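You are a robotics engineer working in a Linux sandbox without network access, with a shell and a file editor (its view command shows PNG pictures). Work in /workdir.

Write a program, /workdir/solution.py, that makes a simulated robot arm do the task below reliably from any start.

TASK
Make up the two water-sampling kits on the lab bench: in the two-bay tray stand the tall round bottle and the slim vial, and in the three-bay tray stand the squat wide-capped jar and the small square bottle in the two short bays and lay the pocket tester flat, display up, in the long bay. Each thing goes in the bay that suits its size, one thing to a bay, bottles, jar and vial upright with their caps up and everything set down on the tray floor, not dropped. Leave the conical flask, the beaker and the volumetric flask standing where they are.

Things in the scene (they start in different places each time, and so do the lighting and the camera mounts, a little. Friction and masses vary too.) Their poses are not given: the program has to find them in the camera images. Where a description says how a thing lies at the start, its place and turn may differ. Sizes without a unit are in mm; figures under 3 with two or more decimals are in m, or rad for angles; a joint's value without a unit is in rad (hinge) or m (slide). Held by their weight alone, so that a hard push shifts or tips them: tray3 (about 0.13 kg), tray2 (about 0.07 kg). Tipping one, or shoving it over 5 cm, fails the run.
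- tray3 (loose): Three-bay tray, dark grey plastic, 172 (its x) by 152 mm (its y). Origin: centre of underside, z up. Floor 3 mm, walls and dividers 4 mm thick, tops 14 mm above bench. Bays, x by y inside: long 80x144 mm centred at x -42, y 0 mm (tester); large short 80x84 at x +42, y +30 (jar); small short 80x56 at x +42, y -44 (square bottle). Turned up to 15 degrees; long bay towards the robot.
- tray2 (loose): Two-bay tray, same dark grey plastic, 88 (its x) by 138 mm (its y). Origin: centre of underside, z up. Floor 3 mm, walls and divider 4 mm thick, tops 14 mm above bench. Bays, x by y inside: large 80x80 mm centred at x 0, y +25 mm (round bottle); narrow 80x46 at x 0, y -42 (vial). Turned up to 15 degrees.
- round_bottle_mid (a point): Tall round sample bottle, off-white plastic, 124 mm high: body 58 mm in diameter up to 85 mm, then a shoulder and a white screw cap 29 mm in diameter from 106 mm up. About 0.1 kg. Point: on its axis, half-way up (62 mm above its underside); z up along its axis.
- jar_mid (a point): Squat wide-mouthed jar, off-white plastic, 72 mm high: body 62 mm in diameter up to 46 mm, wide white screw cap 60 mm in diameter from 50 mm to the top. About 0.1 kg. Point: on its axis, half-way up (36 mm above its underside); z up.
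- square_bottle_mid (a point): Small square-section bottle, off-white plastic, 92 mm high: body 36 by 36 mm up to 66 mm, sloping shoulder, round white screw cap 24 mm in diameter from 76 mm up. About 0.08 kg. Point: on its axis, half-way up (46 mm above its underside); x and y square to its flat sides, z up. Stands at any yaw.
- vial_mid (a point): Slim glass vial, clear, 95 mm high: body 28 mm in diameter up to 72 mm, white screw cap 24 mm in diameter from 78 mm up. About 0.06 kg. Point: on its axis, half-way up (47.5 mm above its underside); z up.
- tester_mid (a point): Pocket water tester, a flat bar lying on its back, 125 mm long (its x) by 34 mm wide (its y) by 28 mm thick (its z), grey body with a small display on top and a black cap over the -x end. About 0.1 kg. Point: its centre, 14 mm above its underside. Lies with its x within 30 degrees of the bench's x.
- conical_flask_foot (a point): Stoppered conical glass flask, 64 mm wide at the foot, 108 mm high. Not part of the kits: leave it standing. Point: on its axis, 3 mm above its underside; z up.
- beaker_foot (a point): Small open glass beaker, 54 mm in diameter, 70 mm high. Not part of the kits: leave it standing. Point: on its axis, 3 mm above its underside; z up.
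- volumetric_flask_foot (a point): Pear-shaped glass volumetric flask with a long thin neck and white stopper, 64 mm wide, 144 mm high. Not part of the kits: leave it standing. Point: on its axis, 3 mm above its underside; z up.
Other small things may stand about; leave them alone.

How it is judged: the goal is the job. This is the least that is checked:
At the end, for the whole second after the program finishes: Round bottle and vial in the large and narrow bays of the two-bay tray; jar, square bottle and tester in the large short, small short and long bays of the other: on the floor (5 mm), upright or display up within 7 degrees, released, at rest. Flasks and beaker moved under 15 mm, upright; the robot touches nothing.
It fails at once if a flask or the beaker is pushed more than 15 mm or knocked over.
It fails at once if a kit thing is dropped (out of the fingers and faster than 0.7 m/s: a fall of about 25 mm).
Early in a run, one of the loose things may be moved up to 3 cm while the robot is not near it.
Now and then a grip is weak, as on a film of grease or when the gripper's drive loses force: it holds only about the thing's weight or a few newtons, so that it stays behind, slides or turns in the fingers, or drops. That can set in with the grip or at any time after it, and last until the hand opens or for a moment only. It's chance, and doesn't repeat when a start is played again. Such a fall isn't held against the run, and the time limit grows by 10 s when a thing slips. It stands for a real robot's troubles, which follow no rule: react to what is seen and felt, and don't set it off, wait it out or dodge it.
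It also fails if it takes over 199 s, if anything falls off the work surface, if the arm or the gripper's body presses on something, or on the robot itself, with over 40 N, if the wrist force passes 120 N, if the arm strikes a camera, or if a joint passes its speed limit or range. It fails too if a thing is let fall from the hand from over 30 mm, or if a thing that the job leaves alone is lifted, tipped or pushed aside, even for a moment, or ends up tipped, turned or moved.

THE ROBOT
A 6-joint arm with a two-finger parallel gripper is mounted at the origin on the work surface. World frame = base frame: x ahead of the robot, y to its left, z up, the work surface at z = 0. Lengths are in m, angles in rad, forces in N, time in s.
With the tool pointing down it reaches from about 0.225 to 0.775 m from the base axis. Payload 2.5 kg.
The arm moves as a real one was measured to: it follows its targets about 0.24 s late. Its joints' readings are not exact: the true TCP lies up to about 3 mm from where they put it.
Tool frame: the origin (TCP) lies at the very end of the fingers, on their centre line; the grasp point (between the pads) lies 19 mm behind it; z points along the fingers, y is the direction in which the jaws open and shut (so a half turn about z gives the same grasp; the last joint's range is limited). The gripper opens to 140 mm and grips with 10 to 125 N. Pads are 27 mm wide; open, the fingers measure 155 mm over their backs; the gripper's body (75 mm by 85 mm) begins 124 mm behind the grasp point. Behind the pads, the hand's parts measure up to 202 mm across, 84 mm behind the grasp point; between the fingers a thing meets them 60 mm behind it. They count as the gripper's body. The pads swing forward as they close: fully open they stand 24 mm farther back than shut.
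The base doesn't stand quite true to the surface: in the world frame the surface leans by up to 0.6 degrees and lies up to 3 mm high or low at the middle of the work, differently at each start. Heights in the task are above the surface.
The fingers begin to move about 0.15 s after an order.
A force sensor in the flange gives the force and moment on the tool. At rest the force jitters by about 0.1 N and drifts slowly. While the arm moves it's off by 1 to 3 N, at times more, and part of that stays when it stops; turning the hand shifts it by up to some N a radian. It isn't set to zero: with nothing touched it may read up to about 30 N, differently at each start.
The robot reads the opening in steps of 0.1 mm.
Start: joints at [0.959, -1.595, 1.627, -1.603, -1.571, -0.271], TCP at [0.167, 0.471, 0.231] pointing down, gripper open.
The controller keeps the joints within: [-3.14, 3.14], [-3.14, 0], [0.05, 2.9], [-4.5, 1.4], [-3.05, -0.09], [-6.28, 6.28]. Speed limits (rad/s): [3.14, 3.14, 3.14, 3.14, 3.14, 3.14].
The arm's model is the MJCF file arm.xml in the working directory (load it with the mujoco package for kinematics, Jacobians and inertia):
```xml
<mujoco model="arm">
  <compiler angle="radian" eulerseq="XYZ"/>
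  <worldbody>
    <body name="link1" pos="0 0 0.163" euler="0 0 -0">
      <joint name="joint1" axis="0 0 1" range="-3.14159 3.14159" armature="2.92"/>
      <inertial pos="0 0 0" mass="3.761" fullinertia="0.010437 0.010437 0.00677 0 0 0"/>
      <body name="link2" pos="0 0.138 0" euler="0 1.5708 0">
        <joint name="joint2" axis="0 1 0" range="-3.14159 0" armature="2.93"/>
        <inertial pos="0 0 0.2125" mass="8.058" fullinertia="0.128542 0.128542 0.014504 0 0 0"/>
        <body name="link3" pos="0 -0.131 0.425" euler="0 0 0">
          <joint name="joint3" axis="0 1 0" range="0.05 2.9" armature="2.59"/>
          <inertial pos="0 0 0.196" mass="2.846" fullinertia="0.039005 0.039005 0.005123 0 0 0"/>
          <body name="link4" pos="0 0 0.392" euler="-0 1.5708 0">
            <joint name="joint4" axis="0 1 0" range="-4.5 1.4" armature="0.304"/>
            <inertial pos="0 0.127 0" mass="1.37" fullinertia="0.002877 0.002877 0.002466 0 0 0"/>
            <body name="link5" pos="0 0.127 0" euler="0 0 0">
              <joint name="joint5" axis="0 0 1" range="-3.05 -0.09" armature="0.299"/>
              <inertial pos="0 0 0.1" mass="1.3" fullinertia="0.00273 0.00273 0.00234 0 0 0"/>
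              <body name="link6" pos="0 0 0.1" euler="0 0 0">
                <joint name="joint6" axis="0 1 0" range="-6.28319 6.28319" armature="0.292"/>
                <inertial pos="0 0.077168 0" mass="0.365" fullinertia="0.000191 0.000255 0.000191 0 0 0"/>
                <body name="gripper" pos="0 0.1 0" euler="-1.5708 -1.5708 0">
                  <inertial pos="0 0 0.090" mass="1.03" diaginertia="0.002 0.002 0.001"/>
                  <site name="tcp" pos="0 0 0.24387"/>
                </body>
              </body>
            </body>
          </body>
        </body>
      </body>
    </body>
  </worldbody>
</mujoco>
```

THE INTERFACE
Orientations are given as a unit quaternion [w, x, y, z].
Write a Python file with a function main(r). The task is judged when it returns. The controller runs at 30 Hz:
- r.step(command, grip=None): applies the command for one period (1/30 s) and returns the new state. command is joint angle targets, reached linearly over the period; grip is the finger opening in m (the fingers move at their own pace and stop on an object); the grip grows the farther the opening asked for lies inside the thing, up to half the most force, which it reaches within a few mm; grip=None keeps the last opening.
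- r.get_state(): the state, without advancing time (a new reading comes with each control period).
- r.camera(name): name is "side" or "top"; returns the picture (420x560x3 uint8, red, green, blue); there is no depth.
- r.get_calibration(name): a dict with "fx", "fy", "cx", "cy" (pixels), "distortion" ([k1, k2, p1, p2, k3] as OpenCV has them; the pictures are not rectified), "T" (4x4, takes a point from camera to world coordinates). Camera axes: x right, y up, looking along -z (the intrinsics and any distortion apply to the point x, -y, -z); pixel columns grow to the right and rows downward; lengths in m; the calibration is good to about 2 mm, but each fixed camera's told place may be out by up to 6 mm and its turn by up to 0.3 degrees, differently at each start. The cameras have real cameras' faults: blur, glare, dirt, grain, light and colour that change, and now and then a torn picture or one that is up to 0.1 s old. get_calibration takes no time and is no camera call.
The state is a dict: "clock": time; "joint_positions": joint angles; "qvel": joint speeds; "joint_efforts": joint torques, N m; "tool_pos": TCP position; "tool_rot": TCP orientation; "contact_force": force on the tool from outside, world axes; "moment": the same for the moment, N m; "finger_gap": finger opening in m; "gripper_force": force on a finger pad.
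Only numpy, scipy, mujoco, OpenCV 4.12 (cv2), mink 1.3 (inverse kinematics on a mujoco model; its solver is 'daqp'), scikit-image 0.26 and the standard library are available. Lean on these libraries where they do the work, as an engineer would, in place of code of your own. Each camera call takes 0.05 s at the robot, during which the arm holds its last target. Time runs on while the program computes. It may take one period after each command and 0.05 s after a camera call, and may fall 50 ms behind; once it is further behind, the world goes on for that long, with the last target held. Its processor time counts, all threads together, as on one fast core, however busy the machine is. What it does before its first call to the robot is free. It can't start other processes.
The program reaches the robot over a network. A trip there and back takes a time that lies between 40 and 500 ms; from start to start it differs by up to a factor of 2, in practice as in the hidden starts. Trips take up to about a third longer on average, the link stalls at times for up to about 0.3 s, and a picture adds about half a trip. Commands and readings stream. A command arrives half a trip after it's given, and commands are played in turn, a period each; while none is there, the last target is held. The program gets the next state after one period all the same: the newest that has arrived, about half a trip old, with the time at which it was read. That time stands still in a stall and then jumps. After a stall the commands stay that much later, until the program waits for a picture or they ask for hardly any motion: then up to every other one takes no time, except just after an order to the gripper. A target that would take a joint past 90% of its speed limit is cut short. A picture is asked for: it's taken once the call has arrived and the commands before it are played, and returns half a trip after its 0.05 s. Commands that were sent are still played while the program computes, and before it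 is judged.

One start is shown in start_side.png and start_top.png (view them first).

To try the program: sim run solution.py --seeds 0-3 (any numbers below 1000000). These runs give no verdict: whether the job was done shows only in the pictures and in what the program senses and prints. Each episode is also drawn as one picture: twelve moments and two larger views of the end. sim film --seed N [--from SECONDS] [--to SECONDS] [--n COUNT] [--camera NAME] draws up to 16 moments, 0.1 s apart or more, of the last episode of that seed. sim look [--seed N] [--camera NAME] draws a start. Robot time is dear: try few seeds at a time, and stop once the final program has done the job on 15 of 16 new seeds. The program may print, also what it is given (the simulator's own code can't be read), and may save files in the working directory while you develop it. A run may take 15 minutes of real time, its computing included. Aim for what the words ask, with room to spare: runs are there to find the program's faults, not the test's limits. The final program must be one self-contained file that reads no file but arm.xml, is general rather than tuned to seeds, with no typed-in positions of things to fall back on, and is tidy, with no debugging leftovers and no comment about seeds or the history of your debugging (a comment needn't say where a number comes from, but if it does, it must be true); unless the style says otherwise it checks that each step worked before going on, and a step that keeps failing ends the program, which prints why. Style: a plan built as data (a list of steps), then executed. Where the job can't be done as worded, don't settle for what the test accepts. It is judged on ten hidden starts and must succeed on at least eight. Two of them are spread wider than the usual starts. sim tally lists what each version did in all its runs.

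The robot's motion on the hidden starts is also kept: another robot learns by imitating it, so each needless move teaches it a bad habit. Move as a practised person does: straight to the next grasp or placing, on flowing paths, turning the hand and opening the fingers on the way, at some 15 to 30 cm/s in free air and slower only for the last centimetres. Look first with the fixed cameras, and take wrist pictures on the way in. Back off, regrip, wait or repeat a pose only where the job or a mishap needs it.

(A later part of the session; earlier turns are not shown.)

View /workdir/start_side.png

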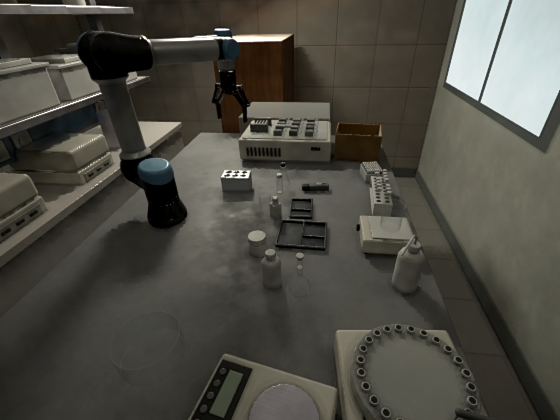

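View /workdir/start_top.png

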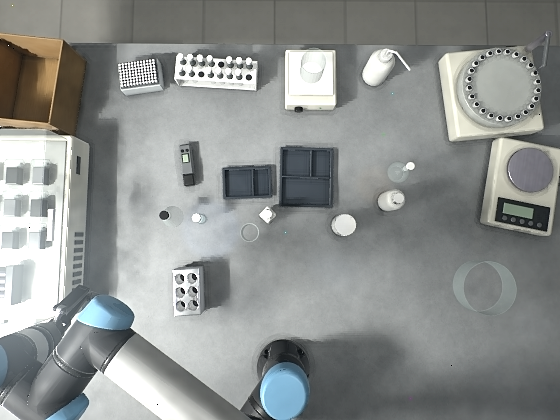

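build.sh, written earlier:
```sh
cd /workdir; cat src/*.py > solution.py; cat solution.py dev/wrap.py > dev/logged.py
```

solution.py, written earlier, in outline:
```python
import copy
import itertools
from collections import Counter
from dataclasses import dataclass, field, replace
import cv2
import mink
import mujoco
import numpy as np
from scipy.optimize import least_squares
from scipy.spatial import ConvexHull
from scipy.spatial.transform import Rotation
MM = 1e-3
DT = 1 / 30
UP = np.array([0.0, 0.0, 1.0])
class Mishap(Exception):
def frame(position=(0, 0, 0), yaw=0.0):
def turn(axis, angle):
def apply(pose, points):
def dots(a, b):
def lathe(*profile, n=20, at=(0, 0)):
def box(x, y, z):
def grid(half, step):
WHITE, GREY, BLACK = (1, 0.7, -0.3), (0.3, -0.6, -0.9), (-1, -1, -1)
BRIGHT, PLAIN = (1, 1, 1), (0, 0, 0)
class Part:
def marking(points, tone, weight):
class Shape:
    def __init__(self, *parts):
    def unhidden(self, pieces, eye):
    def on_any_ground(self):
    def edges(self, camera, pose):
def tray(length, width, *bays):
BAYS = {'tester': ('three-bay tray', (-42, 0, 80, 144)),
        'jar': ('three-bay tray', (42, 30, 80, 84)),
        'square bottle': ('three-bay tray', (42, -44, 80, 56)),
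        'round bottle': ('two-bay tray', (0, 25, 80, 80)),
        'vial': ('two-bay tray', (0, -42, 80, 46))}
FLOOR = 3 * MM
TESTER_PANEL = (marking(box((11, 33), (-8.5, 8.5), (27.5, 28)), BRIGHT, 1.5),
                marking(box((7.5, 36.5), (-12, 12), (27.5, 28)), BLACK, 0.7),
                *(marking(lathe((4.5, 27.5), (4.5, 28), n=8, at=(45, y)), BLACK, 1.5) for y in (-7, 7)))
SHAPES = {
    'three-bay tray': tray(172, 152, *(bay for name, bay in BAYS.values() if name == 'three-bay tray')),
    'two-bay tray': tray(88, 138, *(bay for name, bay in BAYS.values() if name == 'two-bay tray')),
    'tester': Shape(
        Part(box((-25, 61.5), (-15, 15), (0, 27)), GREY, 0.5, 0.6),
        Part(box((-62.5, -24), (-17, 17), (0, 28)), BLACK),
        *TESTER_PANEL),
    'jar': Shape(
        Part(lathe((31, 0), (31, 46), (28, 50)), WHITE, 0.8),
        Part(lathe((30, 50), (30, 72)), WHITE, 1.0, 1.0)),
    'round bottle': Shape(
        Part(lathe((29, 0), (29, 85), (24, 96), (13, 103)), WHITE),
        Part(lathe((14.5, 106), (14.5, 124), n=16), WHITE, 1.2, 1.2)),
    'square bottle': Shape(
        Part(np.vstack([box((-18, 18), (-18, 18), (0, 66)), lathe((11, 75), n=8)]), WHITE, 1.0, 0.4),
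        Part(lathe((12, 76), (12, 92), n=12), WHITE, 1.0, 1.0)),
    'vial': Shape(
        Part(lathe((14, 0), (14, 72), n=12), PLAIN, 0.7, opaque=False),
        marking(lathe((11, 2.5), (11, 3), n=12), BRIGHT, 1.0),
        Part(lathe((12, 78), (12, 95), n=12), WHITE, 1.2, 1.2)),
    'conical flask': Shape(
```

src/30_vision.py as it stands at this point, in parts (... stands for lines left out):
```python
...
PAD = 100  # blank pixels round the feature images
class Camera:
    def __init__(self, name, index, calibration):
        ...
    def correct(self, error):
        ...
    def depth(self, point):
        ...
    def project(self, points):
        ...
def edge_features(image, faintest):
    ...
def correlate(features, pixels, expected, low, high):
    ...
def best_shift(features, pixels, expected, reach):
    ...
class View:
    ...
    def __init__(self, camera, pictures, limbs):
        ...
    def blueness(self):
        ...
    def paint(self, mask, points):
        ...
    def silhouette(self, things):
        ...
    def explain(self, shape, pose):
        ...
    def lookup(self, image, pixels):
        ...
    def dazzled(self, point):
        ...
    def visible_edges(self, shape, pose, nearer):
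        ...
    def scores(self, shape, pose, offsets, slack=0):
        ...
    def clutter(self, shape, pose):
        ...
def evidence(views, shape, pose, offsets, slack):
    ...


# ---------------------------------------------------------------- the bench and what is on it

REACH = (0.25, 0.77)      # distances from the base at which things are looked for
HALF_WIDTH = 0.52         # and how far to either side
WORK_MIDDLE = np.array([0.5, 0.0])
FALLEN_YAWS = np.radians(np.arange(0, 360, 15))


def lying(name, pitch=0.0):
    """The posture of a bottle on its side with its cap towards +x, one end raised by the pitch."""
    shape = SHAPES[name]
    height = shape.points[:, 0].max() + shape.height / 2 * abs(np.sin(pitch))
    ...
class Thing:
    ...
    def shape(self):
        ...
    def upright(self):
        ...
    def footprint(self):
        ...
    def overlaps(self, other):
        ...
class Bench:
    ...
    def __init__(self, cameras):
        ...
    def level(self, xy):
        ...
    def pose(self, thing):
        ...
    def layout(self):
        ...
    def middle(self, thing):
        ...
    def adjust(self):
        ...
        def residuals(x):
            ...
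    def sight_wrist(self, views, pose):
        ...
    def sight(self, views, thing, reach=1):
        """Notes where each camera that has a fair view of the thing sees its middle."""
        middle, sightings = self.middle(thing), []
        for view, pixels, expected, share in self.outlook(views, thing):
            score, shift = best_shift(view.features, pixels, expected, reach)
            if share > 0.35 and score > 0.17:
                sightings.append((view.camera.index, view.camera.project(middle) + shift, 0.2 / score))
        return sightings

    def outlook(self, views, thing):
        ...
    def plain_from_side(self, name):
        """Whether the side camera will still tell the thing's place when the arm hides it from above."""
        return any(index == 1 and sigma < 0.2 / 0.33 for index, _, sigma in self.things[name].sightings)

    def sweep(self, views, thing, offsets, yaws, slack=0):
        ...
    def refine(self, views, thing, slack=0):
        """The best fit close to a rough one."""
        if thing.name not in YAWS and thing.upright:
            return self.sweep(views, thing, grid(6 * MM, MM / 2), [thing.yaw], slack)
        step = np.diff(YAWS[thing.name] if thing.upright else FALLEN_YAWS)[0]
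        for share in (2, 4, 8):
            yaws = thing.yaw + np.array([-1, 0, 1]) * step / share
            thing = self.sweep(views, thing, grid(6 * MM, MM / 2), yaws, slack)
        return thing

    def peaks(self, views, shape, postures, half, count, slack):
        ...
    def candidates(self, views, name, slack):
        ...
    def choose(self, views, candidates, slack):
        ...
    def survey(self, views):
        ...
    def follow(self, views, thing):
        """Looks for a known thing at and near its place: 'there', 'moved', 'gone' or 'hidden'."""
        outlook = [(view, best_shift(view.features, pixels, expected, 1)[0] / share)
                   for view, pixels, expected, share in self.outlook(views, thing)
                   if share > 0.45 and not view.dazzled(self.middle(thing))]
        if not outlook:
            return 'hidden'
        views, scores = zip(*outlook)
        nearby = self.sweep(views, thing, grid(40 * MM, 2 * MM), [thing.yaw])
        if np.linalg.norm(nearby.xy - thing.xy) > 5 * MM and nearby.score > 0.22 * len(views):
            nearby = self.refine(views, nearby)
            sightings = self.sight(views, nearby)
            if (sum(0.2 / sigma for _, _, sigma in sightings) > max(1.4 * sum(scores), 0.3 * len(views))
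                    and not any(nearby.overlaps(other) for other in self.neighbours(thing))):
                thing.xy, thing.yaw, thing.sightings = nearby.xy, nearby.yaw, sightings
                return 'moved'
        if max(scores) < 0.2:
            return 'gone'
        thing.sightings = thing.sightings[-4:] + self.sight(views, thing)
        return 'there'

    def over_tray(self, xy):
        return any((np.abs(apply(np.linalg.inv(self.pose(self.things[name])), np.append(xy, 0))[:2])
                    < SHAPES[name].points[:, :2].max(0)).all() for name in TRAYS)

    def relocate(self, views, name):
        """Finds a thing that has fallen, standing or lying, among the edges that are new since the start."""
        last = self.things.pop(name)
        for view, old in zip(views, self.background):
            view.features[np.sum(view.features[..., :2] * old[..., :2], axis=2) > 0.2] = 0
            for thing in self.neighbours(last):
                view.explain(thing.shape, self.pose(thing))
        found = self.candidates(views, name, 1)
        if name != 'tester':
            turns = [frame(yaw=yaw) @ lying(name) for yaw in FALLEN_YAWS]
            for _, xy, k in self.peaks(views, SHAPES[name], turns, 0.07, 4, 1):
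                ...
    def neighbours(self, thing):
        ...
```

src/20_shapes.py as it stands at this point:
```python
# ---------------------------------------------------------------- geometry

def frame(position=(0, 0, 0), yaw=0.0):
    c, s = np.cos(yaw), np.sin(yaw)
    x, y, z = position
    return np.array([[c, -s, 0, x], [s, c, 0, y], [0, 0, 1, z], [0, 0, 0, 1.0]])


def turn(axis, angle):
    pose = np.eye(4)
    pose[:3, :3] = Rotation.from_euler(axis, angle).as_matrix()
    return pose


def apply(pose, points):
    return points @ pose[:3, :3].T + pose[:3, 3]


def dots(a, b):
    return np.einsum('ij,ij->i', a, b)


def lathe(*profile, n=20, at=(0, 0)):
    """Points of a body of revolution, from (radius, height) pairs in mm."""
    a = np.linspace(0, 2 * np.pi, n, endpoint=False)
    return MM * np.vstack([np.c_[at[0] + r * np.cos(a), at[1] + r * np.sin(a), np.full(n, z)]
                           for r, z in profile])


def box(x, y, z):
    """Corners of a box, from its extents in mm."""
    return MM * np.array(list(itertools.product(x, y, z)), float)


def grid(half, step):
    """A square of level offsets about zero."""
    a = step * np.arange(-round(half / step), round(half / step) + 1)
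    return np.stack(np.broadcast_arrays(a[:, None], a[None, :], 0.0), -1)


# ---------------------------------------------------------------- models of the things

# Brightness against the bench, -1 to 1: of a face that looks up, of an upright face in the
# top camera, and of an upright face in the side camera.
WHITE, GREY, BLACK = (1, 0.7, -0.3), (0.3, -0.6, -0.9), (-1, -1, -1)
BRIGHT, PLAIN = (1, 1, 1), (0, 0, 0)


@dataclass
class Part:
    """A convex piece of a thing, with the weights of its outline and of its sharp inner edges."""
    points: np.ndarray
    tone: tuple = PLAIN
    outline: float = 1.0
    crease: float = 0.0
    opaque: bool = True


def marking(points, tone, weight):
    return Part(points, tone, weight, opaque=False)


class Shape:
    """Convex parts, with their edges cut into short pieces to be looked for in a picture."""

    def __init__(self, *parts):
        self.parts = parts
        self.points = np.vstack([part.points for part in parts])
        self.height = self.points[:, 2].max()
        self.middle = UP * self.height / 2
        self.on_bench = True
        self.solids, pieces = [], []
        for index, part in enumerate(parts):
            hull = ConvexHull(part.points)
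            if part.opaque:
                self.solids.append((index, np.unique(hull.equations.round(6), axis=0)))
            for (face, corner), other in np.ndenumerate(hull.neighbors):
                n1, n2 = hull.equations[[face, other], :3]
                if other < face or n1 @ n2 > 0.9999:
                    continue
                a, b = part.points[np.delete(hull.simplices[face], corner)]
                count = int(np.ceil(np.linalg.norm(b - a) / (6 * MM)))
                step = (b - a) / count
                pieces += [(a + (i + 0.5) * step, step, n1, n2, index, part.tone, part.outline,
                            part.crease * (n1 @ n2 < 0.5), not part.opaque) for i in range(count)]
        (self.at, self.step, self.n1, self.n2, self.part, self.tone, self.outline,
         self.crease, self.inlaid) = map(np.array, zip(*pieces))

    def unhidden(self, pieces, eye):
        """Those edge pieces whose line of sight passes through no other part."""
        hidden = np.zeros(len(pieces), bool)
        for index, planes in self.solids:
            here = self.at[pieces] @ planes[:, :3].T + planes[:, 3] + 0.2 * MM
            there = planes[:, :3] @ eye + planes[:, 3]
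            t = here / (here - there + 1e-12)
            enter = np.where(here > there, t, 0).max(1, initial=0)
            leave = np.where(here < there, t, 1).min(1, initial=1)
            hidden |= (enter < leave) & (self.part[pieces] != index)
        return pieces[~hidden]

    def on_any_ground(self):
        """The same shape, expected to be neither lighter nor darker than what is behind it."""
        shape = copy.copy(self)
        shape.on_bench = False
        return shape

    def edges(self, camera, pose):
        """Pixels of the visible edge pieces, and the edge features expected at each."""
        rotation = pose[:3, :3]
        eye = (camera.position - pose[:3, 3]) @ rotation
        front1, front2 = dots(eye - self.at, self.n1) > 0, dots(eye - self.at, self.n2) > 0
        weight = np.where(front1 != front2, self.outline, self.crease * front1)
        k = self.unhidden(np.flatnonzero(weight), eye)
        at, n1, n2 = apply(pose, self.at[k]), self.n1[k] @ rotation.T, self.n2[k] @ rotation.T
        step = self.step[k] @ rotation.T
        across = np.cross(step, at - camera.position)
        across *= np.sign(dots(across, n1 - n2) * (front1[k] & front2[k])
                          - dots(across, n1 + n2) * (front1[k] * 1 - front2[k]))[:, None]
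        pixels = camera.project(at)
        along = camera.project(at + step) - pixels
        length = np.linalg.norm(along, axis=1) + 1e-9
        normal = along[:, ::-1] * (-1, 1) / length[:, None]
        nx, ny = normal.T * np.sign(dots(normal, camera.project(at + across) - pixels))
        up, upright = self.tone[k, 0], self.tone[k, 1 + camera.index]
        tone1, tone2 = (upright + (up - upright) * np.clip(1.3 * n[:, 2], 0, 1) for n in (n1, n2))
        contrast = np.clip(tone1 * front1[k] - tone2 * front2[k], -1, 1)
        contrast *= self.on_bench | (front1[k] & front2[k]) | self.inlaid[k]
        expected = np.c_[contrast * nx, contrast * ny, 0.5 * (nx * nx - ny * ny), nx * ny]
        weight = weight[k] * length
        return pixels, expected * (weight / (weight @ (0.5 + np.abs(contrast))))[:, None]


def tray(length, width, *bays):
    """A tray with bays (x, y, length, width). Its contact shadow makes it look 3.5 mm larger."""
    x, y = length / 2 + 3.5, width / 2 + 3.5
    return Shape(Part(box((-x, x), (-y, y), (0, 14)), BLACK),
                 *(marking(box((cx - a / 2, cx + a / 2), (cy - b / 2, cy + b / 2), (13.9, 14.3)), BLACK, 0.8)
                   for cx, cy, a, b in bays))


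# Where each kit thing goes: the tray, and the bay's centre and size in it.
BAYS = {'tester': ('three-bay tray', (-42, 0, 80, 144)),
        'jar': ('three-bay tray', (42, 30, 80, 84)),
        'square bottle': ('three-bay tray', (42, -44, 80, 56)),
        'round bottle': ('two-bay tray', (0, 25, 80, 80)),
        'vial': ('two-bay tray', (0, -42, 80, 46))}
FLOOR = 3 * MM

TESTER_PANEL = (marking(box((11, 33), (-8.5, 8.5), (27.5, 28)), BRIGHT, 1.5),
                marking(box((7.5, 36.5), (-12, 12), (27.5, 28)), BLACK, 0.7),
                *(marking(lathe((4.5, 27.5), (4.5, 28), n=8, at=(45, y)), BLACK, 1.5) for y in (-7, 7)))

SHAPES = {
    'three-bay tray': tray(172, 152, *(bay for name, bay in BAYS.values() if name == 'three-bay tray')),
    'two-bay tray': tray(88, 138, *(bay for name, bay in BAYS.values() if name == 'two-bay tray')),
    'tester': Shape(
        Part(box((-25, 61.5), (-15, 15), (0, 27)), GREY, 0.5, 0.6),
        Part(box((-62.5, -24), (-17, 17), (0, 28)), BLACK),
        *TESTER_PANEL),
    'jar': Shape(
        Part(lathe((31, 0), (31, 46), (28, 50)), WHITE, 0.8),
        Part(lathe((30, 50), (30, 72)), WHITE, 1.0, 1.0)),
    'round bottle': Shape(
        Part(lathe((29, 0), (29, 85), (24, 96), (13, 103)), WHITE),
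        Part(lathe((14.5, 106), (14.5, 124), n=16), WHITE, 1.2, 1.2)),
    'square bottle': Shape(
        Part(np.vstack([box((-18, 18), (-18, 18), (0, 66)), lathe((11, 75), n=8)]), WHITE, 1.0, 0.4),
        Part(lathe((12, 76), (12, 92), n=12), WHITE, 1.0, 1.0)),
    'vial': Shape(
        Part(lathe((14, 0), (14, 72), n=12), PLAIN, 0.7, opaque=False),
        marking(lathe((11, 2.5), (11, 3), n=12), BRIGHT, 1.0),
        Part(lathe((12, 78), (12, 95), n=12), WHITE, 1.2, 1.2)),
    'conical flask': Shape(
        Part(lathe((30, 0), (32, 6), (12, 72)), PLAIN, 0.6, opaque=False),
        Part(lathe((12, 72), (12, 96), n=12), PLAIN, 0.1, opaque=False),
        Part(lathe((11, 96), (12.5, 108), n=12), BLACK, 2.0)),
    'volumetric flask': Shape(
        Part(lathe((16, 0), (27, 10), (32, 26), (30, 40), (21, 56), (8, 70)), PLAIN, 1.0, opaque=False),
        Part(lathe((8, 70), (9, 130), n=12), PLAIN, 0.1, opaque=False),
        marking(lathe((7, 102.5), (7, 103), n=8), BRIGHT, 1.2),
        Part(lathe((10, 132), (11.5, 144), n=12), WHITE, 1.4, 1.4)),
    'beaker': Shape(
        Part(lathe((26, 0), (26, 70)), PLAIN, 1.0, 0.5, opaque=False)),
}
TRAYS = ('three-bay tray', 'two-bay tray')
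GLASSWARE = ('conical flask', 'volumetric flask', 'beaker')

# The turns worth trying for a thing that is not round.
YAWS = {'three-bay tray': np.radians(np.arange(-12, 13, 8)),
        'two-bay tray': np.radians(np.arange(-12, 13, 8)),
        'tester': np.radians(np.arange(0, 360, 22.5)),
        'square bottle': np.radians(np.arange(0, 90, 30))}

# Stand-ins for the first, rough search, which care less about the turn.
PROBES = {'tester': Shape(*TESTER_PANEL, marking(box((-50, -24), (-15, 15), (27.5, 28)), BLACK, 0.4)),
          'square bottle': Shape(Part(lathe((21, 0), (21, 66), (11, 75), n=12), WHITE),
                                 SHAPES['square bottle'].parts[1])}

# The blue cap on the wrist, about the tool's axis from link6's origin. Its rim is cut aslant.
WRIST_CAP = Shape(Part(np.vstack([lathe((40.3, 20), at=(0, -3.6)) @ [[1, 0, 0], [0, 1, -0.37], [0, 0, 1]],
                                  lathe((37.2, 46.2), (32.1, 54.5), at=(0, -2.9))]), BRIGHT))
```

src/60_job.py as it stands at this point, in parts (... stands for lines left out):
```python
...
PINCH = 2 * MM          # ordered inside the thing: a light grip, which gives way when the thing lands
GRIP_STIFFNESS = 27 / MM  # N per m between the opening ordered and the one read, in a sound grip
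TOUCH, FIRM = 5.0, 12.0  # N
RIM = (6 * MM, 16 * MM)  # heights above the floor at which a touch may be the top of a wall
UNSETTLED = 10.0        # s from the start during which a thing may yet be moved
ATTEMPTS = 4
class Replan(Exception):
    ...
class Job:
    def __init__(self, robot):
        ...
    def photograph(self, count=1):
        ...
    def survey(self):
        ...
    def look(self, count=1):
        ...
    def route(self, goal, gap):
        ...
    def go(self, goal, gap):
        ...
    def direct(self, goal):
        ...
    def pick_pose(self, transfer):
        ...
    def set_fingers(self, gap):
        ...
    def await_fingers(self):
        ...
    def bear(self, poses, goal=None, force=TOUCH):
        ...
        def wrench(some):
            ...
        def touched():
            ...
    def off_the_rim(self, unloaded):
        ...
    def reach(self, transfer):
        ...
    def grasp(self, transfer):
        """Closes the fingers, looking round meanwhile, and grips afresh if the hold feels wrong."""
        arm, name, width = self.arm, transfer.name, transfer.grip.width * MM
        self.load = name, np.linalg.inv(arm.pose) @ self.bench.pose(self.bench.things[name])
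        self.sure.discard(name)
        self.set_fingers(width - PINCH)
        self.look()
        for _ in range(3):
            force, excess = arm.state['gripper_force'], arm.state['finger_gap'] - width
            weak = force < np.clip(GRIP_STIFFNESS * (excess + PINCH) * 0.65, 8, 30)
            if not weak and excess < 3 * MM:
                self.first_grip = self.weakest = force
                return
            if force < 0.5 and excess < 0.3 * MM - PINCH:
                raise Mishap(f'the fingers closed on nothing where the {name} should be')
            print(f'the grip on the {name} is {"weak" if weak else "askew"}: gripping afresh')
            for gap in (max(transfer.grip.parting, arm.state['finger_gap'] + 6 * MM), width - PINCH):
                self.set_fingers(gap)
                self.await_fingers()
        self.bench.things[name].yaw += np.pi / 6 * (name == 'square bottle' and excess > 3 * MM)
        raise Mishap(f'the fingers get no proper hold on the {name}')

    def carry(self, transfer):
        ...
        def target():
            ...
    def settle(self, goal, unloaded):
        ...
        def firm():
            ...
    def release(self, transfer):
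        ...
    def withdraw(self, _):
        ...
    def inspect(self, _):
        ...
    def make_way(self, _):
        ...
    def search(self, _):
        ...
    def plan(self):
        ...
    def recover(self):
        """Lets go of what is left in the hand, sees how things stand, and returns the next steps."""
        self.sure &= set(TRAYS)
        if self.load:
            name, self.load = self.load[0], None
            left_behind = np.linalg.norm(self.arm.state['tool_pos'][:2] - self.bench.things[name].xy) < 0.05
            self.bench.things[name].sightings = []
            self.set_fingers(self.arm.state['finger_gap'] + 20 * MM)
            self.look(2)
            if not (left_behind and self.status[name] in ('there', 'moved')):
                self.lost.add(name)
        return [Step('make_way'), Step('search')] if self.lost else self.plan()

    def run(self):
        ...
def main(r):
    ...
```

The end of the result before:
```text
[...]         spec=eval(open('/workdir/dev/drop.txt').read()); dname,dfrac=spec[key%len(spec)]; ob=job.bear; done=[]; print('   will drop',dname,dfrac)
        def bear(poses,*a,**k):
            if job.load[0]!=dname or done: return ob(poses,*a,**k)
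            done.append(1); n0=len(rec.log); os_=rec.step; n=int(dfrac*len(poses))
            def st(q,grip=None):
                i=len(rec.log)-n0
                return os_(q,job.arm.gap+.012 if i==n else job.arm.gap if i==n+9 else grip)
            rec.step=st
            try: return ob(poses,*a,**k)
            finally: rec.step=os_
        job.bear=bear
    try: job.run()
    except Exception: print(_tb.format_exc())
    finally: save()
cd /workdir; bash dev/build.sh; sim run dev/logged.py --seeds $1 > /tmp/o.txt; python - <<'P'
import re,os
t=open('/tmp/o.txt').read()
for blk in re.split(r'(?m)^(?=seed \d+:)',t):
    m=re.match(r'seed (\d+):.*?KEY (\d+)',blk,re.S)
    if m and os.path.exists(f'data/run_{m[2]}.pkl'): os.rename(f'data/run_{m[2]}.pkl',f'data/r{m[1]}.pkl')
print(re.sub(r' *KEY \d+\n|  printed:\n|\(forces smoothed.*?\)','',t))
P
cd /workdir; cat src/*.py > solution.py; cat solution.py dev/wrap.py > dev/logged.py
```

```bash
cd /workdir && rm dev/drop.txt; export OMP_NUM_THREADS=1 OPENBLAS_NUM_THREADS=1; cat dev/ev.py dev/shots.py; python dev/ev.py 23 | head -60; ls data; sim tally
```

```text
import sys,pickle,numpy as np
np.set_printoptions(precision=1,suppress=True,linewidth=220)
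D=pickle.load(open(f'data/r{sys.argv[1]}.pkl','rb'))
if len(sys.argv)==2:
  for e in D['ev']:
    print('%-8s %5.1f %5.1f %4d %4d %-14s'%(e[0],e[1],e[2],e[3],e[4],e[6]), *((e[8][0]*1e3,e[8][1]*1e3,e[9]*1e3,[k for k,v in e[10].items() if v=='hidden']) if e[0] in('look','survey') else ()))
else:
  a,b=map(float,sys.argv[2:4]); n=int(sys.argv[4]) if len(sys.argv)>4 else 1
  for i,(q,g,s) in enumerate(D['log']):
    if a<=s['clock']<=b and i%n==0: print(i,'%.2f'%s['clock'],s['tool_pos']*1e3,g and round(g*1e3,1),'gap %.1f gf %.1f'%(s['finger_gap']*1e3,s['gripper_force']),s['contact_force'],np.round(s['moment']*100))
import sys,pickle,numpy as np,cv2
sys.path.insert(0,'.')
from solution import *
# usage: seed:time:thing ...
rows=[]
for a in sys.argv[1:]:
    s,t,name=a.split(':'); D=pickle.load(open(f'data/r{s}.pkl','rb'))
    e=min([e for e in D['ev'] if e[0] in('look','survey')],key=lambda e:abs(e[1]-float(t))); name=[n for n in SHAPES if n.startswith(name)][0]
    out=[]
    for i,n in enumerate(('top','side')):
        c=Camera(n,i,D['cal'][n]); c.correct(e[8][i]); im=[x[1] for x in D['shots'][:e[5]] if x[0]==n][-1]
        u=c.project(apply(e[7][name],SHAPES[name].middle)).astype(int); H=45
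        p=cv2.getRectSubPix(im,(2*H+1,2*H+1),tuple(map(float,u))); p=cv2.resize(p,None,fx=5,fy=5,interpolation=cv2.INTER_CUBIC)
        p=np.clip(p*(230/np.percentile(p,98)),0,255).astype(np.uint8)
        for m,P in e[7].items():
            for x in SHAPES[m].edges(c,P)[0]: cv2.circle(p,tuple(np.round((x-u+H)*5+2).astype(int)),1 if m==name else 0,(255,0,0) if m==name else (0,200,0),-1)
        cv2.putText(p,f'{s} {e[1]:.1f} {name} {e[10].get(name)}',(3,15),0,.55,(255,0,255),2); out.append(p)
    rows.append(np.hstack(out))
if len(rows)%2: rows.append(rows[-1]*0)
cv2.imwrite('pics/m.png',np.vstack([np.hstack(rows[i:i+2]) for i in range(0,len(rows),2)])[...,::-1])
survey     0.0   3.6    0    0                [-1.1  1.  -0.8  0.8  0.8  3. ] [ 1.1 -1.  -0.2  0.3 -0.2 -3.5] [ 0.4  0.4 -3.3] []
plan       3.6   3.7    0    0               
look       6.5   7.1   83   83                [-1.5  1.3 -0.3  0.9  0.7  3.3] [ 1.  -0.8 -0.1  0.6  0.1 -3.8] [ 0.6  0.6 -3.3] []
reach      3.7   8.1    0  113 vial          
look       8.3   9.0  119  119                [-1.5  1.4 -0.1  0.7  0.5  3.6] [ 0.9 -0.9 -0.1  0.8  0.1 -3.9] [ 1.1  0.1 -2.9] []
grasp      8.1   9.0  113  119 vial          
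look      11.9  12.4  206  206                [-1.2  1.3  0.1  0.8  0.6  4.3] [ 0.8 -0.3  1.2  0.2 -0.8 -3.7] [ 1.7  0.5 -3. ] []
carry      9.0  13.7  119  244 vial          
release   13.7  14.0  244  254 vial          
plan      14.0  14.1  254  254               
reach     14.1  16.1  254  313 round bottle  
look      16.3  16.9  319  319                [-1.   1.3  0.7  0.6  0.7  4.8] [ 0.6  0.3  2.  -0.4 -0.6 -3.7] [ 2.   1.4 -4.8] []
grasp     16.1  16.9  313  319 round bottle  
carry     16.9  20.4  319  421 round bottle  
release   20.4  20.7  421  431 round bottle  
reach     20.7  22.8  431  493 tester        
look      23.0  23.6  499  499                [-1.   1.1  0.8  0.7  0.7  5.2] [ 0.3  0.2  2.6 -0.7 -0.3 -4. ] [ 1.9  2.2 -4.1] []
grasp     22.8  23.6  493  499 tester        
carry     23.6  26.5  499  587 tester        
release   26.5  26.9  587  597 tester        
reach     26.9  28.6  597  651 jar           
look      28.9  29.4  657  657                [-1.   1.2  0.8  0.7  0.7  5.1] [ 0.3  0.   2.7 -0.8 -0.3 -4. ] [ 1.9  1.9 -4. ] []
grasp     28.6  29.4  651  657 jar           
carry     29.4  32.1  657  738 jar           
release   32.1  32.4  738  748 jar           
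reach     32.4  34.4  748  808 square bottle 
look      34.6  35.2  814  814                [-0.9  1.2  0.7  0.7  0.8  5.1] [ 0.4 -0.1  2.9 -1.  -0.2 -4.1] [ 1.4  3.8 -4. ] []
grasp     34.4  39.2  808  934 square bottle 
look      39.4  40.5  940  940                [-1.1  1.2  0.7  0.7  0.6  5. ] [ 0.5 -0.3  3.1 -1.2 -0.2 -4. ] [ 1.4  3.5 -3.9] ['square bottle']
recover   39.2  40.5  934  940               
make_way  40.5  41.9  940  982               
look      42.0  43.0  986  986                [-1.4  1.6  0.8  0.4  0.4  4.8] [ 0.3  0.4  2.6 -1.  -0.2 -4.2] [ 1.5  4.  -4.3] []
search    41.9  46.1  982  986               
plan      46.1  46.1  986  986               
reach     46.1  47.6  986 1031 square bottle 
look      47.8  48.4 1037 1037                [-1.4  1.6  0.8  0.3  0.4  4.8] [ 0.2  0.5  2.5 -1.  -0.2 -4.3] [ 1.6  4.1 -4.3] []
grasp     47.6  48.4 1031 1037 square bottle 
carry     48.4  50.1 1037 1088 square bottle 
look      50.3  51.3 1094 1094                [-1.3  1.6  0.8  0.3  0.6  4.6] [ 0.3  0.5  2.3 -0.9  0.1 -4.4] [ 1.3  4.4 -4.4] []
recover   50.1  51.3 1088 1094               
make_way  51.3  53.5 1094 1158               
look      53.6  54.7 1162 1162                [-1.6  1.9  0.8  0.1  0.3  4.3] [ 0.2  0.7  2.  -0.7  0.2 -4.4] [ 1.3  4.8 -4.9] []
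search    53.5  58.2 1158 1162               
plan      58.2  58.2 1162 1162               
reach     58.2  60.4 1162 1227 jar           
look      60.6  61.2 1233 1233                [-1.7  1.9  0.7  0.1  0.   4.1] [ 0.1  0.6  2.  -0.7  0.1 -4.5] [ 1.4  4.7 -4.8] []
grasp     60.4  61.2 1227 1233 jar           
carry     61.2  64.1 1233 1322 jar           
look      64.3  64.9 1328 1328                [-1.9  2.   0.5 -0.1 -0.1  3.9] [ 0.   0.6  2.  -0.6  0.  -4.6] [ 1.5  4.6 -4.7] []
release   64.1  64.9 1322 1328 jar           
withdraw  64.9  65.9 1328 1359               
look      66.1  66.7 1363 1363                [-2.1  1.9  0.1 -0.  -0.5  3.8] [-0.1  0.6  2.  -0.5  0.  -4.7] [ 1.7  4.6 -4.7] []
inspect   65.9  66.7 1359 1363               
recover   66.7  66.7 1363 1363               
make_way  66.7  68.8 1363 1428               
look      69.0  70.0 1432 1432                [-2.3  2.   0.2 -0.1 -0.6  3.7] [-0.2  0.7  2.  -0.6 -0.2 -4.7] [ 1.8  4.8 -4.7] []
look      73.3  74.3 1432 1432                [-2.4  2.   0.3 -0.1 -0.6  3.7] [-0.3  0.9  2.  -0.7 -0.4 -4.8] [ 1.9  5.  -4.7] []
search    68.8  74.8 1428 1432               
plan      74.8  74.8 1432 1432               
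reach     74.8  77.0 1432 1498 jar           
exp1.pkl
r0.pkl
r1.pkl
r10.pkl
r11.pkl
r12.pkl
r15.pkl
r16.pkl
r17.pkl
r18.pkl
r19.pkl
r20.pkl
r21.pkl
r22.pkl
r23.pkl
r24.pkl
r25.pkl
r9.pkl
s0.pkl
s1.pkl
s10.pkl
s11.pkl
s12.pkl
s13.pkl
s14.pkl
s15.pkl
s16.pkl
s17.pkl
s18.pkl
s19.pkl
s2.pkl
s3.pkl
s4.pkl
s5.pkl
s6.pkl
s7.pkl
s8.pkl
s9.pkl
version 1, dev/capture.py: 4 runs, on seeds 0-3; peak wrist force 0 N, highest fall 0 mm, largest shift of a thing to be left alone 0 mm
version 2, dev/capture.py: 16 runs, on seeds 4-19; peak wrist force 0 N, highest fall 0 mm, largest shift of a thing to be left alone 0 mm
version 3, dev/exp1.py: 1 runs, on seeds 1; peak wrist force 85 N, highest fall 0 mm, largest shift of a thing to be left alone 0 mm
version 4, dev/exp1.py: 1 runs, on seeds 1; peak wrist force 85 N, highest fall 0 mm, largest shift of a thing to be left alone 0 mm
version 5, dev/logged.py: 10 runs, on seeds 0-1,9-12,15-18; peak wrist force 36 N, highest fall 0 mm, largest shift of a thing to be left alone 0 mm
version 6, dev/logged.py: 4 runs, on seeds 18-21; peak wrist force 32 N, highest fall 0 mm, largest shift of a thing to be left alone 0 mm
version 7, dev/logged.py: 4 runs, on seeds 22-25; peak wrist force 75 N, highest fall 80 mm, largest shift of a thing to be left alone 0 mm
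The program as it stands hasn't run.
```

```bash
cd /workdir && export OMP_NUM_THREADS=1 OPENBLAS_NUM_THREADS=1; python dev/shots.py 23:0:square 23:6.5:square 23:8.3:square 23:42:square 23:53.6:three 23:53.6:square; python - <<'P'
import pickle,numpy as np,glob
for f in sorted(glob.glob('data/r*.pkl')):
    D=pickle.load(open(f,'rb')); prev=None
    for e in D['ev']:
        if e[0] in('look','survey'):
            if prev is not None:
                for n,v in e[10].items():
                    if v=='moved':
                        a,b=prev[n],e[7][n]
                        print(f,'%.1f'%e[1],n,np.round((b-a)[:2,3]*1e3),'dyaw %.1f'%np.degrees(np.arctan2(b[1,0],b[0,0])-np.arctan2(a[1,0],a[0,0])))
        prev=e[7]
P
```

View /workdir/pics/m.png

```text
data/r0.pkl 6.6 vial [10. 13.] dyaw 0.0
data/r10.pkl 8.6 tester [-13.   9.] dyaw 0.0
data/r11.pkl 6.1 round bottle [  5. -19.] dyaw 0.0
data/r12.pkl 7.1 jar [23.  6.] dyaw 0.0
data/r15.pkl 7.2 vial [-13. -25.] dyaw 0.0
data/r16.pkl 8.3 two-bay tray [ 1. 30.] dyaw 0.0
data/r17.pkl 8.4 three-bay tray [17. 16.] dyaw 0.0
data/r18.pkl 19.1 tester [ 4. 20.] dyaw 2.8
data/r18.pkl 55.0 tester [ 1. 13.] dyaw 0.0
data/r19.pkl 4.6 jar [-30.  -1.] dyaw 0.0
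data/r20.pkl 7.7 vial [-20.  -9.] dyaw 0.0
data/r21.pkl 8.3 tester [21. -1.] dyaw 0.0
data/r21.pkl 20.8 round bottle [ 0. -9.] dyaw 0.0
data/r22.pkl 8.5 round bottle [-10.  12.] dyaw 0.0
data/r22.pkl 33.9 tester [-1. 11.] dyaw 5.6
data/r23.pkl 8.3 square bottle [-15. -12.] dyaw 22.5
data/r23.pkl 53.6 jar [-26.   6.] dyaw 0.0
data/r23.pkl 66.1 jar [-11.  16.] dyaw 0.0
data/r23.pkl 69.0 jar [  4. -10.] dyaw 0.0
data/r23.pkl 84.6 jar [-10.  18.] dyaw 0.0
data/r24.pkl 7.5 round bottle [24. -2.] dyaw 0.0
data/r24.pkl 16.2 beaker [ 27. -19.] dyaw 0.0
data/r24.pkl 22.4 beaker [-26.  19.] dyaw 0.0
data/r25.pkl 7.4 tester [-14.  19.] dyaw 0.0
data/r25.pkl 26.3 round bottle [  1. -12.] dyaw 0.0
data/r9.pkl 4.7 vial [-13.  17.] dyaw 0.0
```

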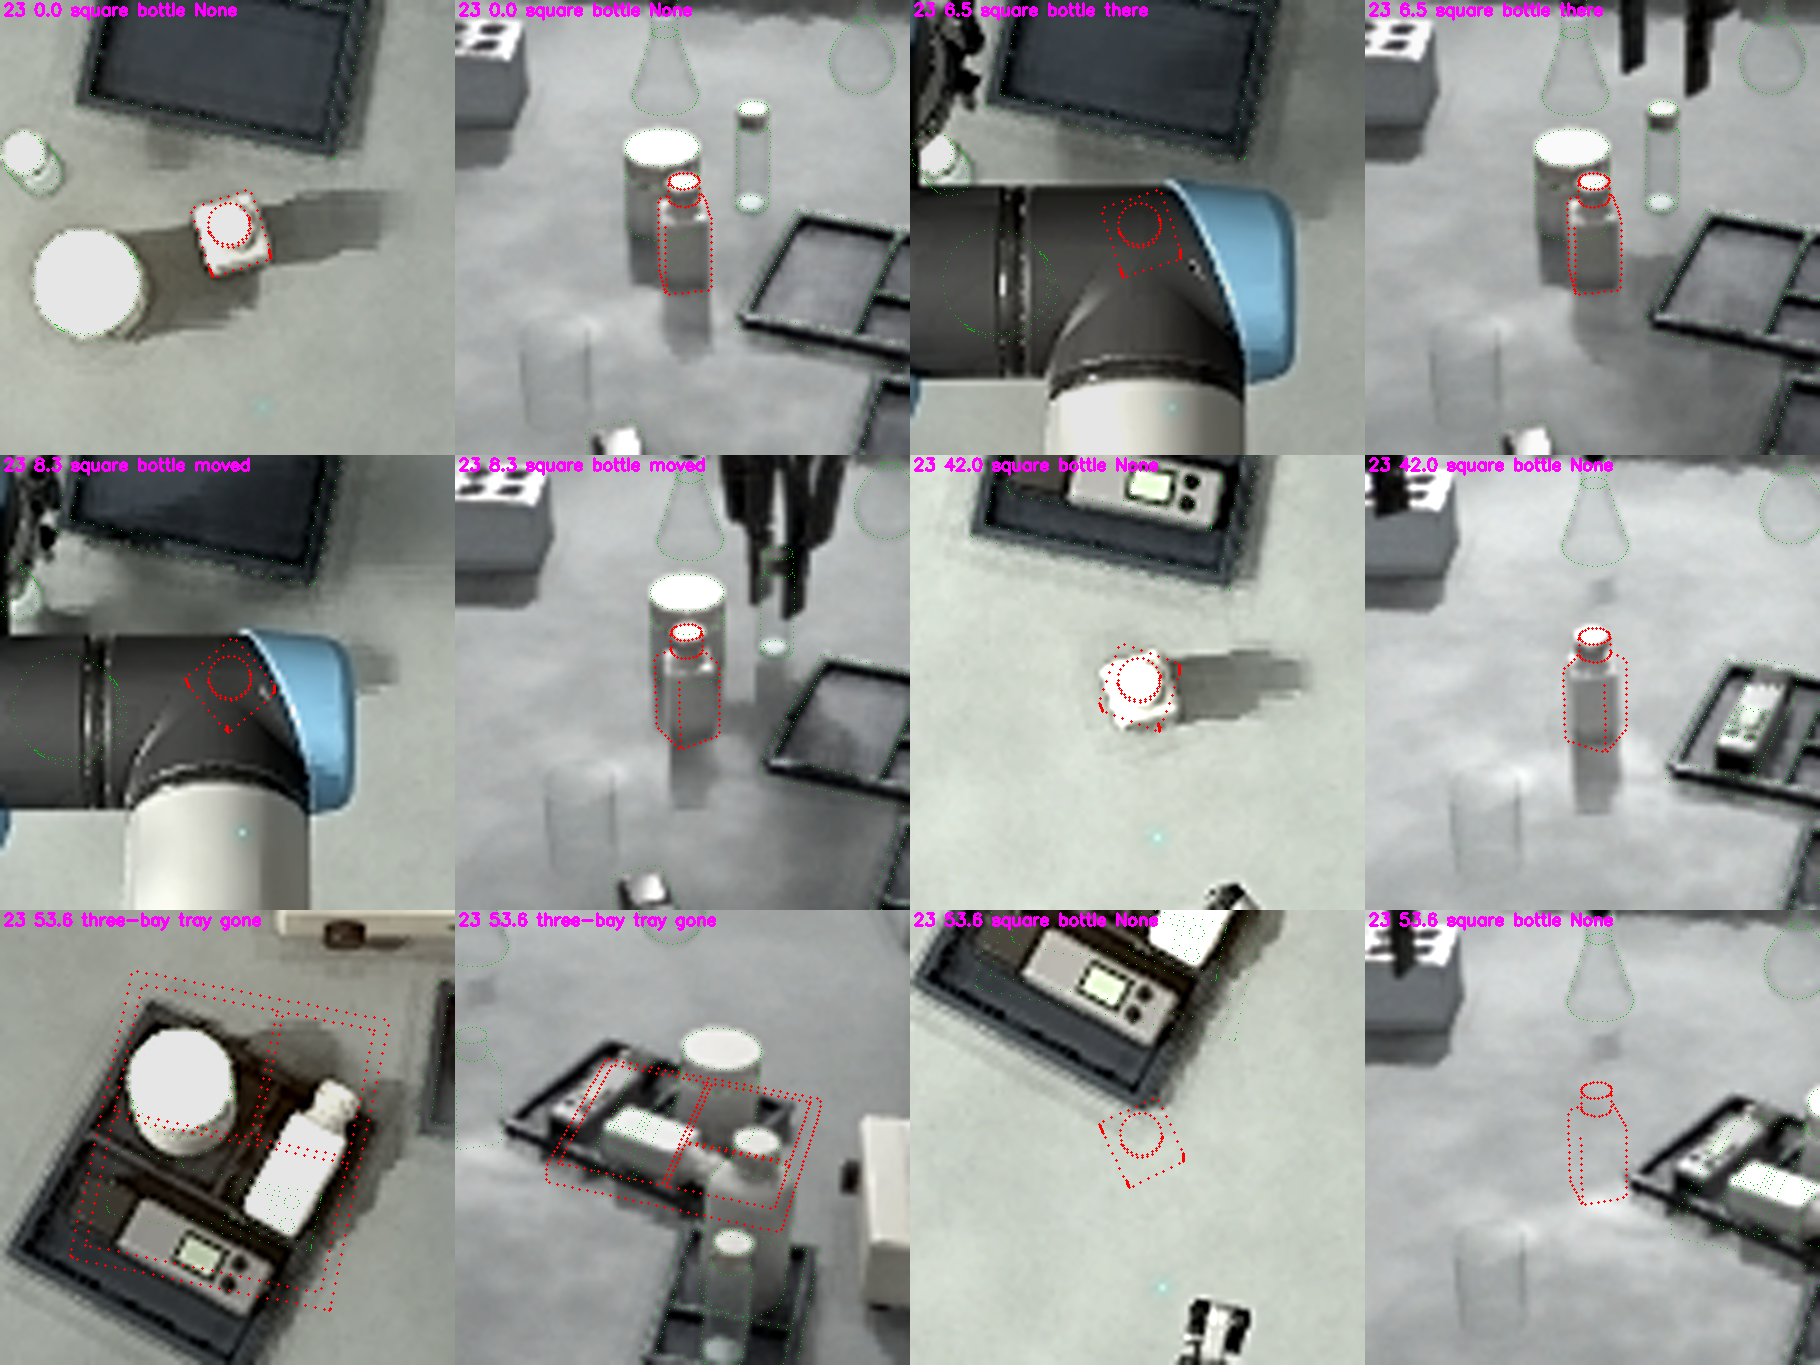

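```bash
cd /workdir && python - <<'P'
import re
def sub(f,a,b):
    t=open(f).read(); assert t.count(a)==1,(f,a,t.count(a)); open(f,'w').write(t.replace(a,b))
v='src/30_vision.py'
sub(v,'''        """The best fit close to a rough one."""
        if thing.name not in YAWS and thing.upright:
''','''        """The best fit close to a rough one. Only the view from above can be trusted for a turn."""
        if (thing.name not in YAWS and thing.upright) or views[0].camera.name != 'top':
''')
sub(v,'''        views, scores = zip(*outlook)
        nearby = self.sweep(views, thing, grid(40 * MM, 2 * MM), [thing.yaw])
        if np.linalg.norm(nearby.xy - thing.xy) > 5 * MM and nearby.score > 0.22 * len(views):
            nearby = self.refine(views, nearby)
            sightings = self.sight(views, nearby)
            if (sum(0.2 / sigma for _, _, sigma in sightings) > max(1.4 * sum(scores), 0.3 * len(views))
                    and not any(nearby.overlaps(other) for other in self.neighbours(thing))):
                thing.xy, thing.yaw, thing.sightings = nearby.xy, nearby.yaw, sightings
                return 'moved'
        if max(scores) < 0.2:
            return 'gone'
        thing.sightings = thing.sightings[-4:] + self.sight(views, thing)
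        return 'there'
''','''        views, scores = zip(*outlook)
        from_above = views[0].camera.name == 'top'
        knocked = thing.name in TRAYS and from_above and scores[0] < 0.3
        yaws = thing.yaw + np.radians(np.arange(-24, 25, 6) if knocked else [0])
        nearby = self.sweep(views, thing, grid(44 * MM, 2 * MM), yaws)
        shifted = np.linalg.norm(nearby.xy - thing.xy) > 5 * MM or nearby.yaw != thing.yaw
        # Glass, and things among a tray's edges, are easily mistaken in a single view.
        credible = len(views) == 2 if thing.name in GLASSWARE else from_above or not thing.floor
        if shifted and credible and nearby.score > 0.22 * len(views):
            nearby = self.refine(views, nearby)
            nearby.sightings = self.sight(views, nearby)
            if (sum(SHARPNESS / sigma for _, _, sigma in nearby.sightings) > max(1.4 * sum(scores), 0.3 * len(views))
                    and not any(map(nearby.overlaps, self.neighbours(thing)))):
                self.shift(thing, nearby)
                return 'moved'
        if max(scores) < 0.2:
            return 'gone'
        thing.sightings = thing.sightings[-4:] + self.sight(views, thing)
        return 'there'

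    def shift(self, thing, to):
        """Puts a thing in its new place. What stands in a tray goes with it."""
        change = self.pose(to) @ np.linalg.inv(self.pose(thing))
        for other in self.things.values():
            if other.floor and BAYS[other.name][0] == thing.name:
                other.xy, other.sightings = apply(change, np.append(other.xy, 0))[:2], []
                other.yaw += to.yaw - thing.yaw
        thing.xy, thing.yaw, thing.sightings = to.xy, to.yaw, to.sightings
''')
sub(v,"view.camera.project(middle) + shift, 0.2 / score))","view.camera.project(middle) + shift, SHARPNESS / score))")
sub(v,"index == 1 and sigma < 0.2 / 0.33 for","index == 1 and SHARPNESS / sigma > 0.33 for")
sub(v,"FALLEN_YAWS = np","SHARPNESS = 0.2           # pixels by which a sighting is uncertain, times its score\nFALLEN_YAWS = np")
sub('src/20_shapes.py',"""'three-bay tray': np.radians(np.arange(-12, 13, 8)),
        'two-bay tray': np.radians(np.arange(-12, 13, 8)),""","""'three-bay tray': np.radians(np.arange(-20, 21, 8)),
        'two-bay tray': np.radians(np.arange(-20, 21, 8)),""")
j='src/60_job.py'
sub(j,'''        """Closes the fingers, looking round meanwhile, and grips afresh if the hold feels wrong."""''','''        """Closes the fingers, looking round meanwhile, and grips afresh if the hold feels weak."""''')
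sub(j,'''            weak = force < np.clip(GRIP_STIFFNESS * (excess + PINCH) * 0.65, 8, 30)
            if not weak and excess < 3 * MM:
                self.first_grip = self.weakest = force
                return
            if force < 0.5 and excess < 0.3 * MM - PINCH:
                raise Mishap(f'the fingers closed on nothing where the {name} should be')
            print(f'the grip on the {name} is {"weak" if weak else "askew"}: gripping afresh')
            for gap in (max(transfer.grip.parting, arm.state['finger_gap'] + 6 * MM), width - PINCH):
                self.set_fingers(gap)
                self.await_fingers()
        self.bench.things[name].yaw += np.pi / 6 * (name == 'square bottle' and excess > 3 * MM)
        raise Mishap(f'the fingers get no proper hold on the {name}')
''','''            sound = force > np.clip(GRIP_STIFFNESS * (excess + PINCH) * 0.65, 8, 30)
            if sound and excess < 3 * MM:
                self.first_grip = self.weakest = force
                return
            if sound or (force < 0.5 and excess < 0.3 * MM - PINCH):
                self.lost.add(name)
                raise Mishap(f'the {name} is {"askew" if sound else "not"} between the fingers')
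            print(f'the grip on the {name} is weak: gripping afresh')
            for gap in (max(transfer.grip.parting, arm.state['finger_gap'] + 6 * MM), width - PINCH):
                self.set_fingers(gap)
                self.await_fingers()
        raise Mishap(f'the fingers get no proper hold on the {name}')
''')
sub(j,"self.status[name] in ('there', 'moved')):\n                self.lost.add(name)\n        return","self.status.get(name) in ('there', 'moved')):\n                self.lost.add(name)\n        return")
P
bash dev/build.sh
cat > dev/rp.py <<'P'
# replays the looks of a logged run through the present vision code
import sys,pickle,time,numpy as np
sys.path.insert(0,'.')
from solution import *
import solution
def go(seed):
    D=pickle.load(open(f'data/r{seed}.pkl','rb')); arm=Arm()
    b=Bench([Camera(n,i,D['cal'][n]) for i,n in enumerate(('top','side'))]); n0=0; out=[]; prev=None
    evs=D['ev']
    for k,e in enumerate(evs):
        if e[0] in('survey','look'):
            sh=D['shots'][n0:e[5]]; n0=e[5]; arm.state=sh[-1][2]
            skip=[n for n in b.things if n not in e[10]] if e[0]=='look' else []
            V=[View(c,[s[1] for s in sh if s[0]==c.name],arm.limbs()) for c in b.cameras]
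            if e[0]=='survey':
                t=time.process_time(); b.survey(V); out.append('survey %.1fs'%(time.process_time()-t)+' maxdiff %.1f'%max(np.linalg.norm(b.things[n].xy-P[:2,3])*1e3 for n,P in e[7].items())); continue
            if np.abs(arm.state['qvel']).max()<.02: b.sight_wrist(V,arm.wrist_cap())
            old={n:(t.xy.copy(),t.yaw) for n,t in b.things.items()}
            st={n:b.follow(V,t) for n,t in b.things.items() if n not in skip}; b.adjust()
            for n,s in st.items():
                if s=='moved' or (s=='gone' and n not in GLASSWARE): out.append('%.1f %s %s %s %.0f'%(e[1],n,s,np.round((b.things[n].xy-old[n][0])*1e3),np.degrees(b.things[n].yaw-old[n][1])))
            nx=evs[k+1] if k+1<len(evs) else None
            if nx and nx[0]=='search':
                for n in skip:
                    t=time.process_time(); ok=b.relocate(V,n); T=b.things[n]; out.append('%.1f relocate %s %s %s %.0f up=%s sc %.2f (%.1fs)'%(e[1],n,ok,np.round(T.xy*1e3),np.degrees(T.yaw),T.upright,T.score,time.process_time()-t))
        if e[0]=='carry' and k+1<len(evs) and any(x[0]=='release' for x in evs[k+1:k+3]):
            P=e[7][e[6]]
            if P[2,2]>.9: b.things[e[6]]=Thing(e[6],P[:2,3].copy(),np.arctan2(P[1,0],P[0,0]),floor=FLOOR)
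            else: b.things[e[6]]=Thing(e[6],apply(P,SHAPES[e[6]].middle)[:2],np.arctan2(P[1,2],P[0,2]),lying(e[6]))
    return seed,out
from multiprocessing import Pool
for s,o in Pool(4).map(go,sys.argv[1:]): print(s,' | '.join(o))
P
export OMP_NUM_THREADS=1 OPENBLAS_NUM_THREADS=1; nproc; python dev/rp.py 0 1 9 10 11 12 15 16 17 18 19 20 21 22 23 24 25
python - <<'P'
import pickle,glob,numpy as np
R={}
for f in glob.glob('data/r*.pkl'):
    e=pickle.load(open(f,'rb'))['ev'][0]
    for n,P in e[7].items(): R.setdefault(n,[]).append([*P[:2,3],np.hypot(*P[:2,3]),np.degrees(np.arctan2(P[1,0],P[0,0]))])
for n,a in R.items(): print(n,np.min(a,0).round(2),np.max(a,0).round(2))
P
```

```text
1
0 survey 8.0s maxdiff 0.0 | 6.6 vial moved [ 9. 13.] 0
1 survey 6.2s maxdiff 0.0
9 survey 6.7s maxdiff 0.0 | 4.7 vial moved [-14.  17.] 0
10 survey 5.5s maxdiff 0.0 | 8.6 tester moved [-13.  10.] 0 | 50.4 tester gone [0. 0.] 0 | 52.2 tester gone [ 0. -0.] 0 | 53.7 tester gone [-0. -0.] 0 | 54.4 tester gone [-0. -0.] 0 | 55.9 tester gone [ 0. -0.] 0 | 56.8 tester gone [ 0. -0.] 0 | 58.3 tester gone [ 0. -0.] 0 | 59.0 tester gone [ 0. -0.] 0
11 survey 7.9s maxdiff 0.0 | 6.1 round bottle moved [  7. -20.] 0
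12 survey 7.2s maxdiff 0.0 | 7.1 jar moved [22.  7.] 0
15 survey 6.9s maxdiff 0.0 | 7.2 vial moved [-15. -22.] 0
16 survey 6.5s maxdiff 0.0 | 8.3 two-bay tray moved [ 0. 30.] 0
17 survey 6.3s maxdiff 0.0 | 8.4 three-bay tray moved [15. 16.] 0
18 survey 8.7s maxdiff 0.0 | 19.1 tester moved [ 4. 20.] 3 | 55.0 tester gone [0. 0.] 0 | 56.9 tester gone [0. 0.] 0
19 survey 5.5s maxdiff 0.0 | 4.6 jar moved [-30.  -1.] 0
20 survey 5.6s maxdiff 0.0 | 7.7 vial moved [-20.  -9.] 0
21 survey 5.7s maxdiff 0.0 | 8.3 tester moved [21. -1.] 0 | 20.8 round bottle moved [ 0. -9.] 0
22 survey 5.6s maxdiff 0.0 | 8.5 round bottle moved [-10.  12.] 0 | 33.9 jar gone [0. 0.] 0 | 33.9 tester gone [0. 0.] 0 | 37.4 tester moved [-0. 10.] 6 | 37.4 relocate jar True [ 619. -117.] 148 up=False sc 1.02 (7.4s)
23 survey 7.6s maxdiff 0.0 | 8.3 square bottle moved [-13. -12.] 0 | 42.0 relocate square bottle True [463.  15.] 15 up=True sc 0.74 (6.7s) | 50.3 tester gone [-0. -0.] 0 | 50.3 square bottle gone [-0. -0.] 0 | 53.6 three-bay tray moved [-32.  23.] -17 | 53.6 relocate square bottle True [615. -24.] 334 up=False sc 0.61 (7.3s) | 73.3 relocate tester True [567.  60.] 245 up=True sc 0.48 (1.2s) | 73.3 relocate square bottle False [615. -24.] 334 up=False sc 0.61 (7.3s) | 99.4 relocate tester False [589.  30.] -101 up=True sc 0.00 (1.2s) | 99.4 relocate square bottle False [615. -25.] 334 up=False sc 0.61 (8.3s) | 106.0 relocate tester False [589.  30.] -101 up=True sc 0.00 (1.4s) | 106.0 relocate square bottle False [615. -25.] 334 up=False sc 0.61 (7.3s)
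24 survey 5.0s maxdiff 0.0 | 7.5 round bottle moved [24. -2.] 0 | 31.3 vial gone [-0. -0.] 0 | 34.3 relocate vial True [533. 197.] 73 up=False sc 0.46 (7.1s) | 46.5 vial gone [0. 0.] 0 | 48.7 relocate vial True [373. 281.] 47 up=False sc 0.47 (7.2s)
25 survey 5.3s maxdiff 0.0 | 7.4 tester moved [-14.  19.] 0 | 9.9 round bottle gone [-0. -0.] 0 | 13.0 relocate round bottle True [569. 300.] 90 up=False sc 1.12 (7.8s) | 26.3 round bottle moved [  1. -12.] 0
two-bay tray [  0.52  -0.2    0.53 -12.  ] [ 0.67  0.25  0.7  14.  ]
three-bay tray [  0.51  -0.26   0.51 -14.  ] [ 0.68  0.18  0.7  13.  ]
jar [ 0.34 -0.42  0.43  0.  ] [0.57 0.35 0.7  0.  ]
round bottle [ 0.38 -0.37  0.42  0.  ] [0.55 0.39 0.68 0.  ]
conical flask [ 0.32 -0.19  0.33  0.  ] [0.49 0.33 0.58 0.  ]
tester [   0.45   -0.47    0.55 -174.38] [  0.66   0.46   0.71 177.19]
vial [ 0.39 -0.35  0.43  0.  ] [0.54 0.3  0.57 0.  ]
volumetric flask [ 0.49 -0.42  0.64  0.  ] [0.6  0.51 0.71 0.  ]
square bottle [  0.4   -0.37   0.43 -15.  ] [ 0.55  0.38  0.64 67.5 ]
beaker [ 0.26 -0.46  0.38  0.  ] [0.55 0.32 0.71 0.  ]
```

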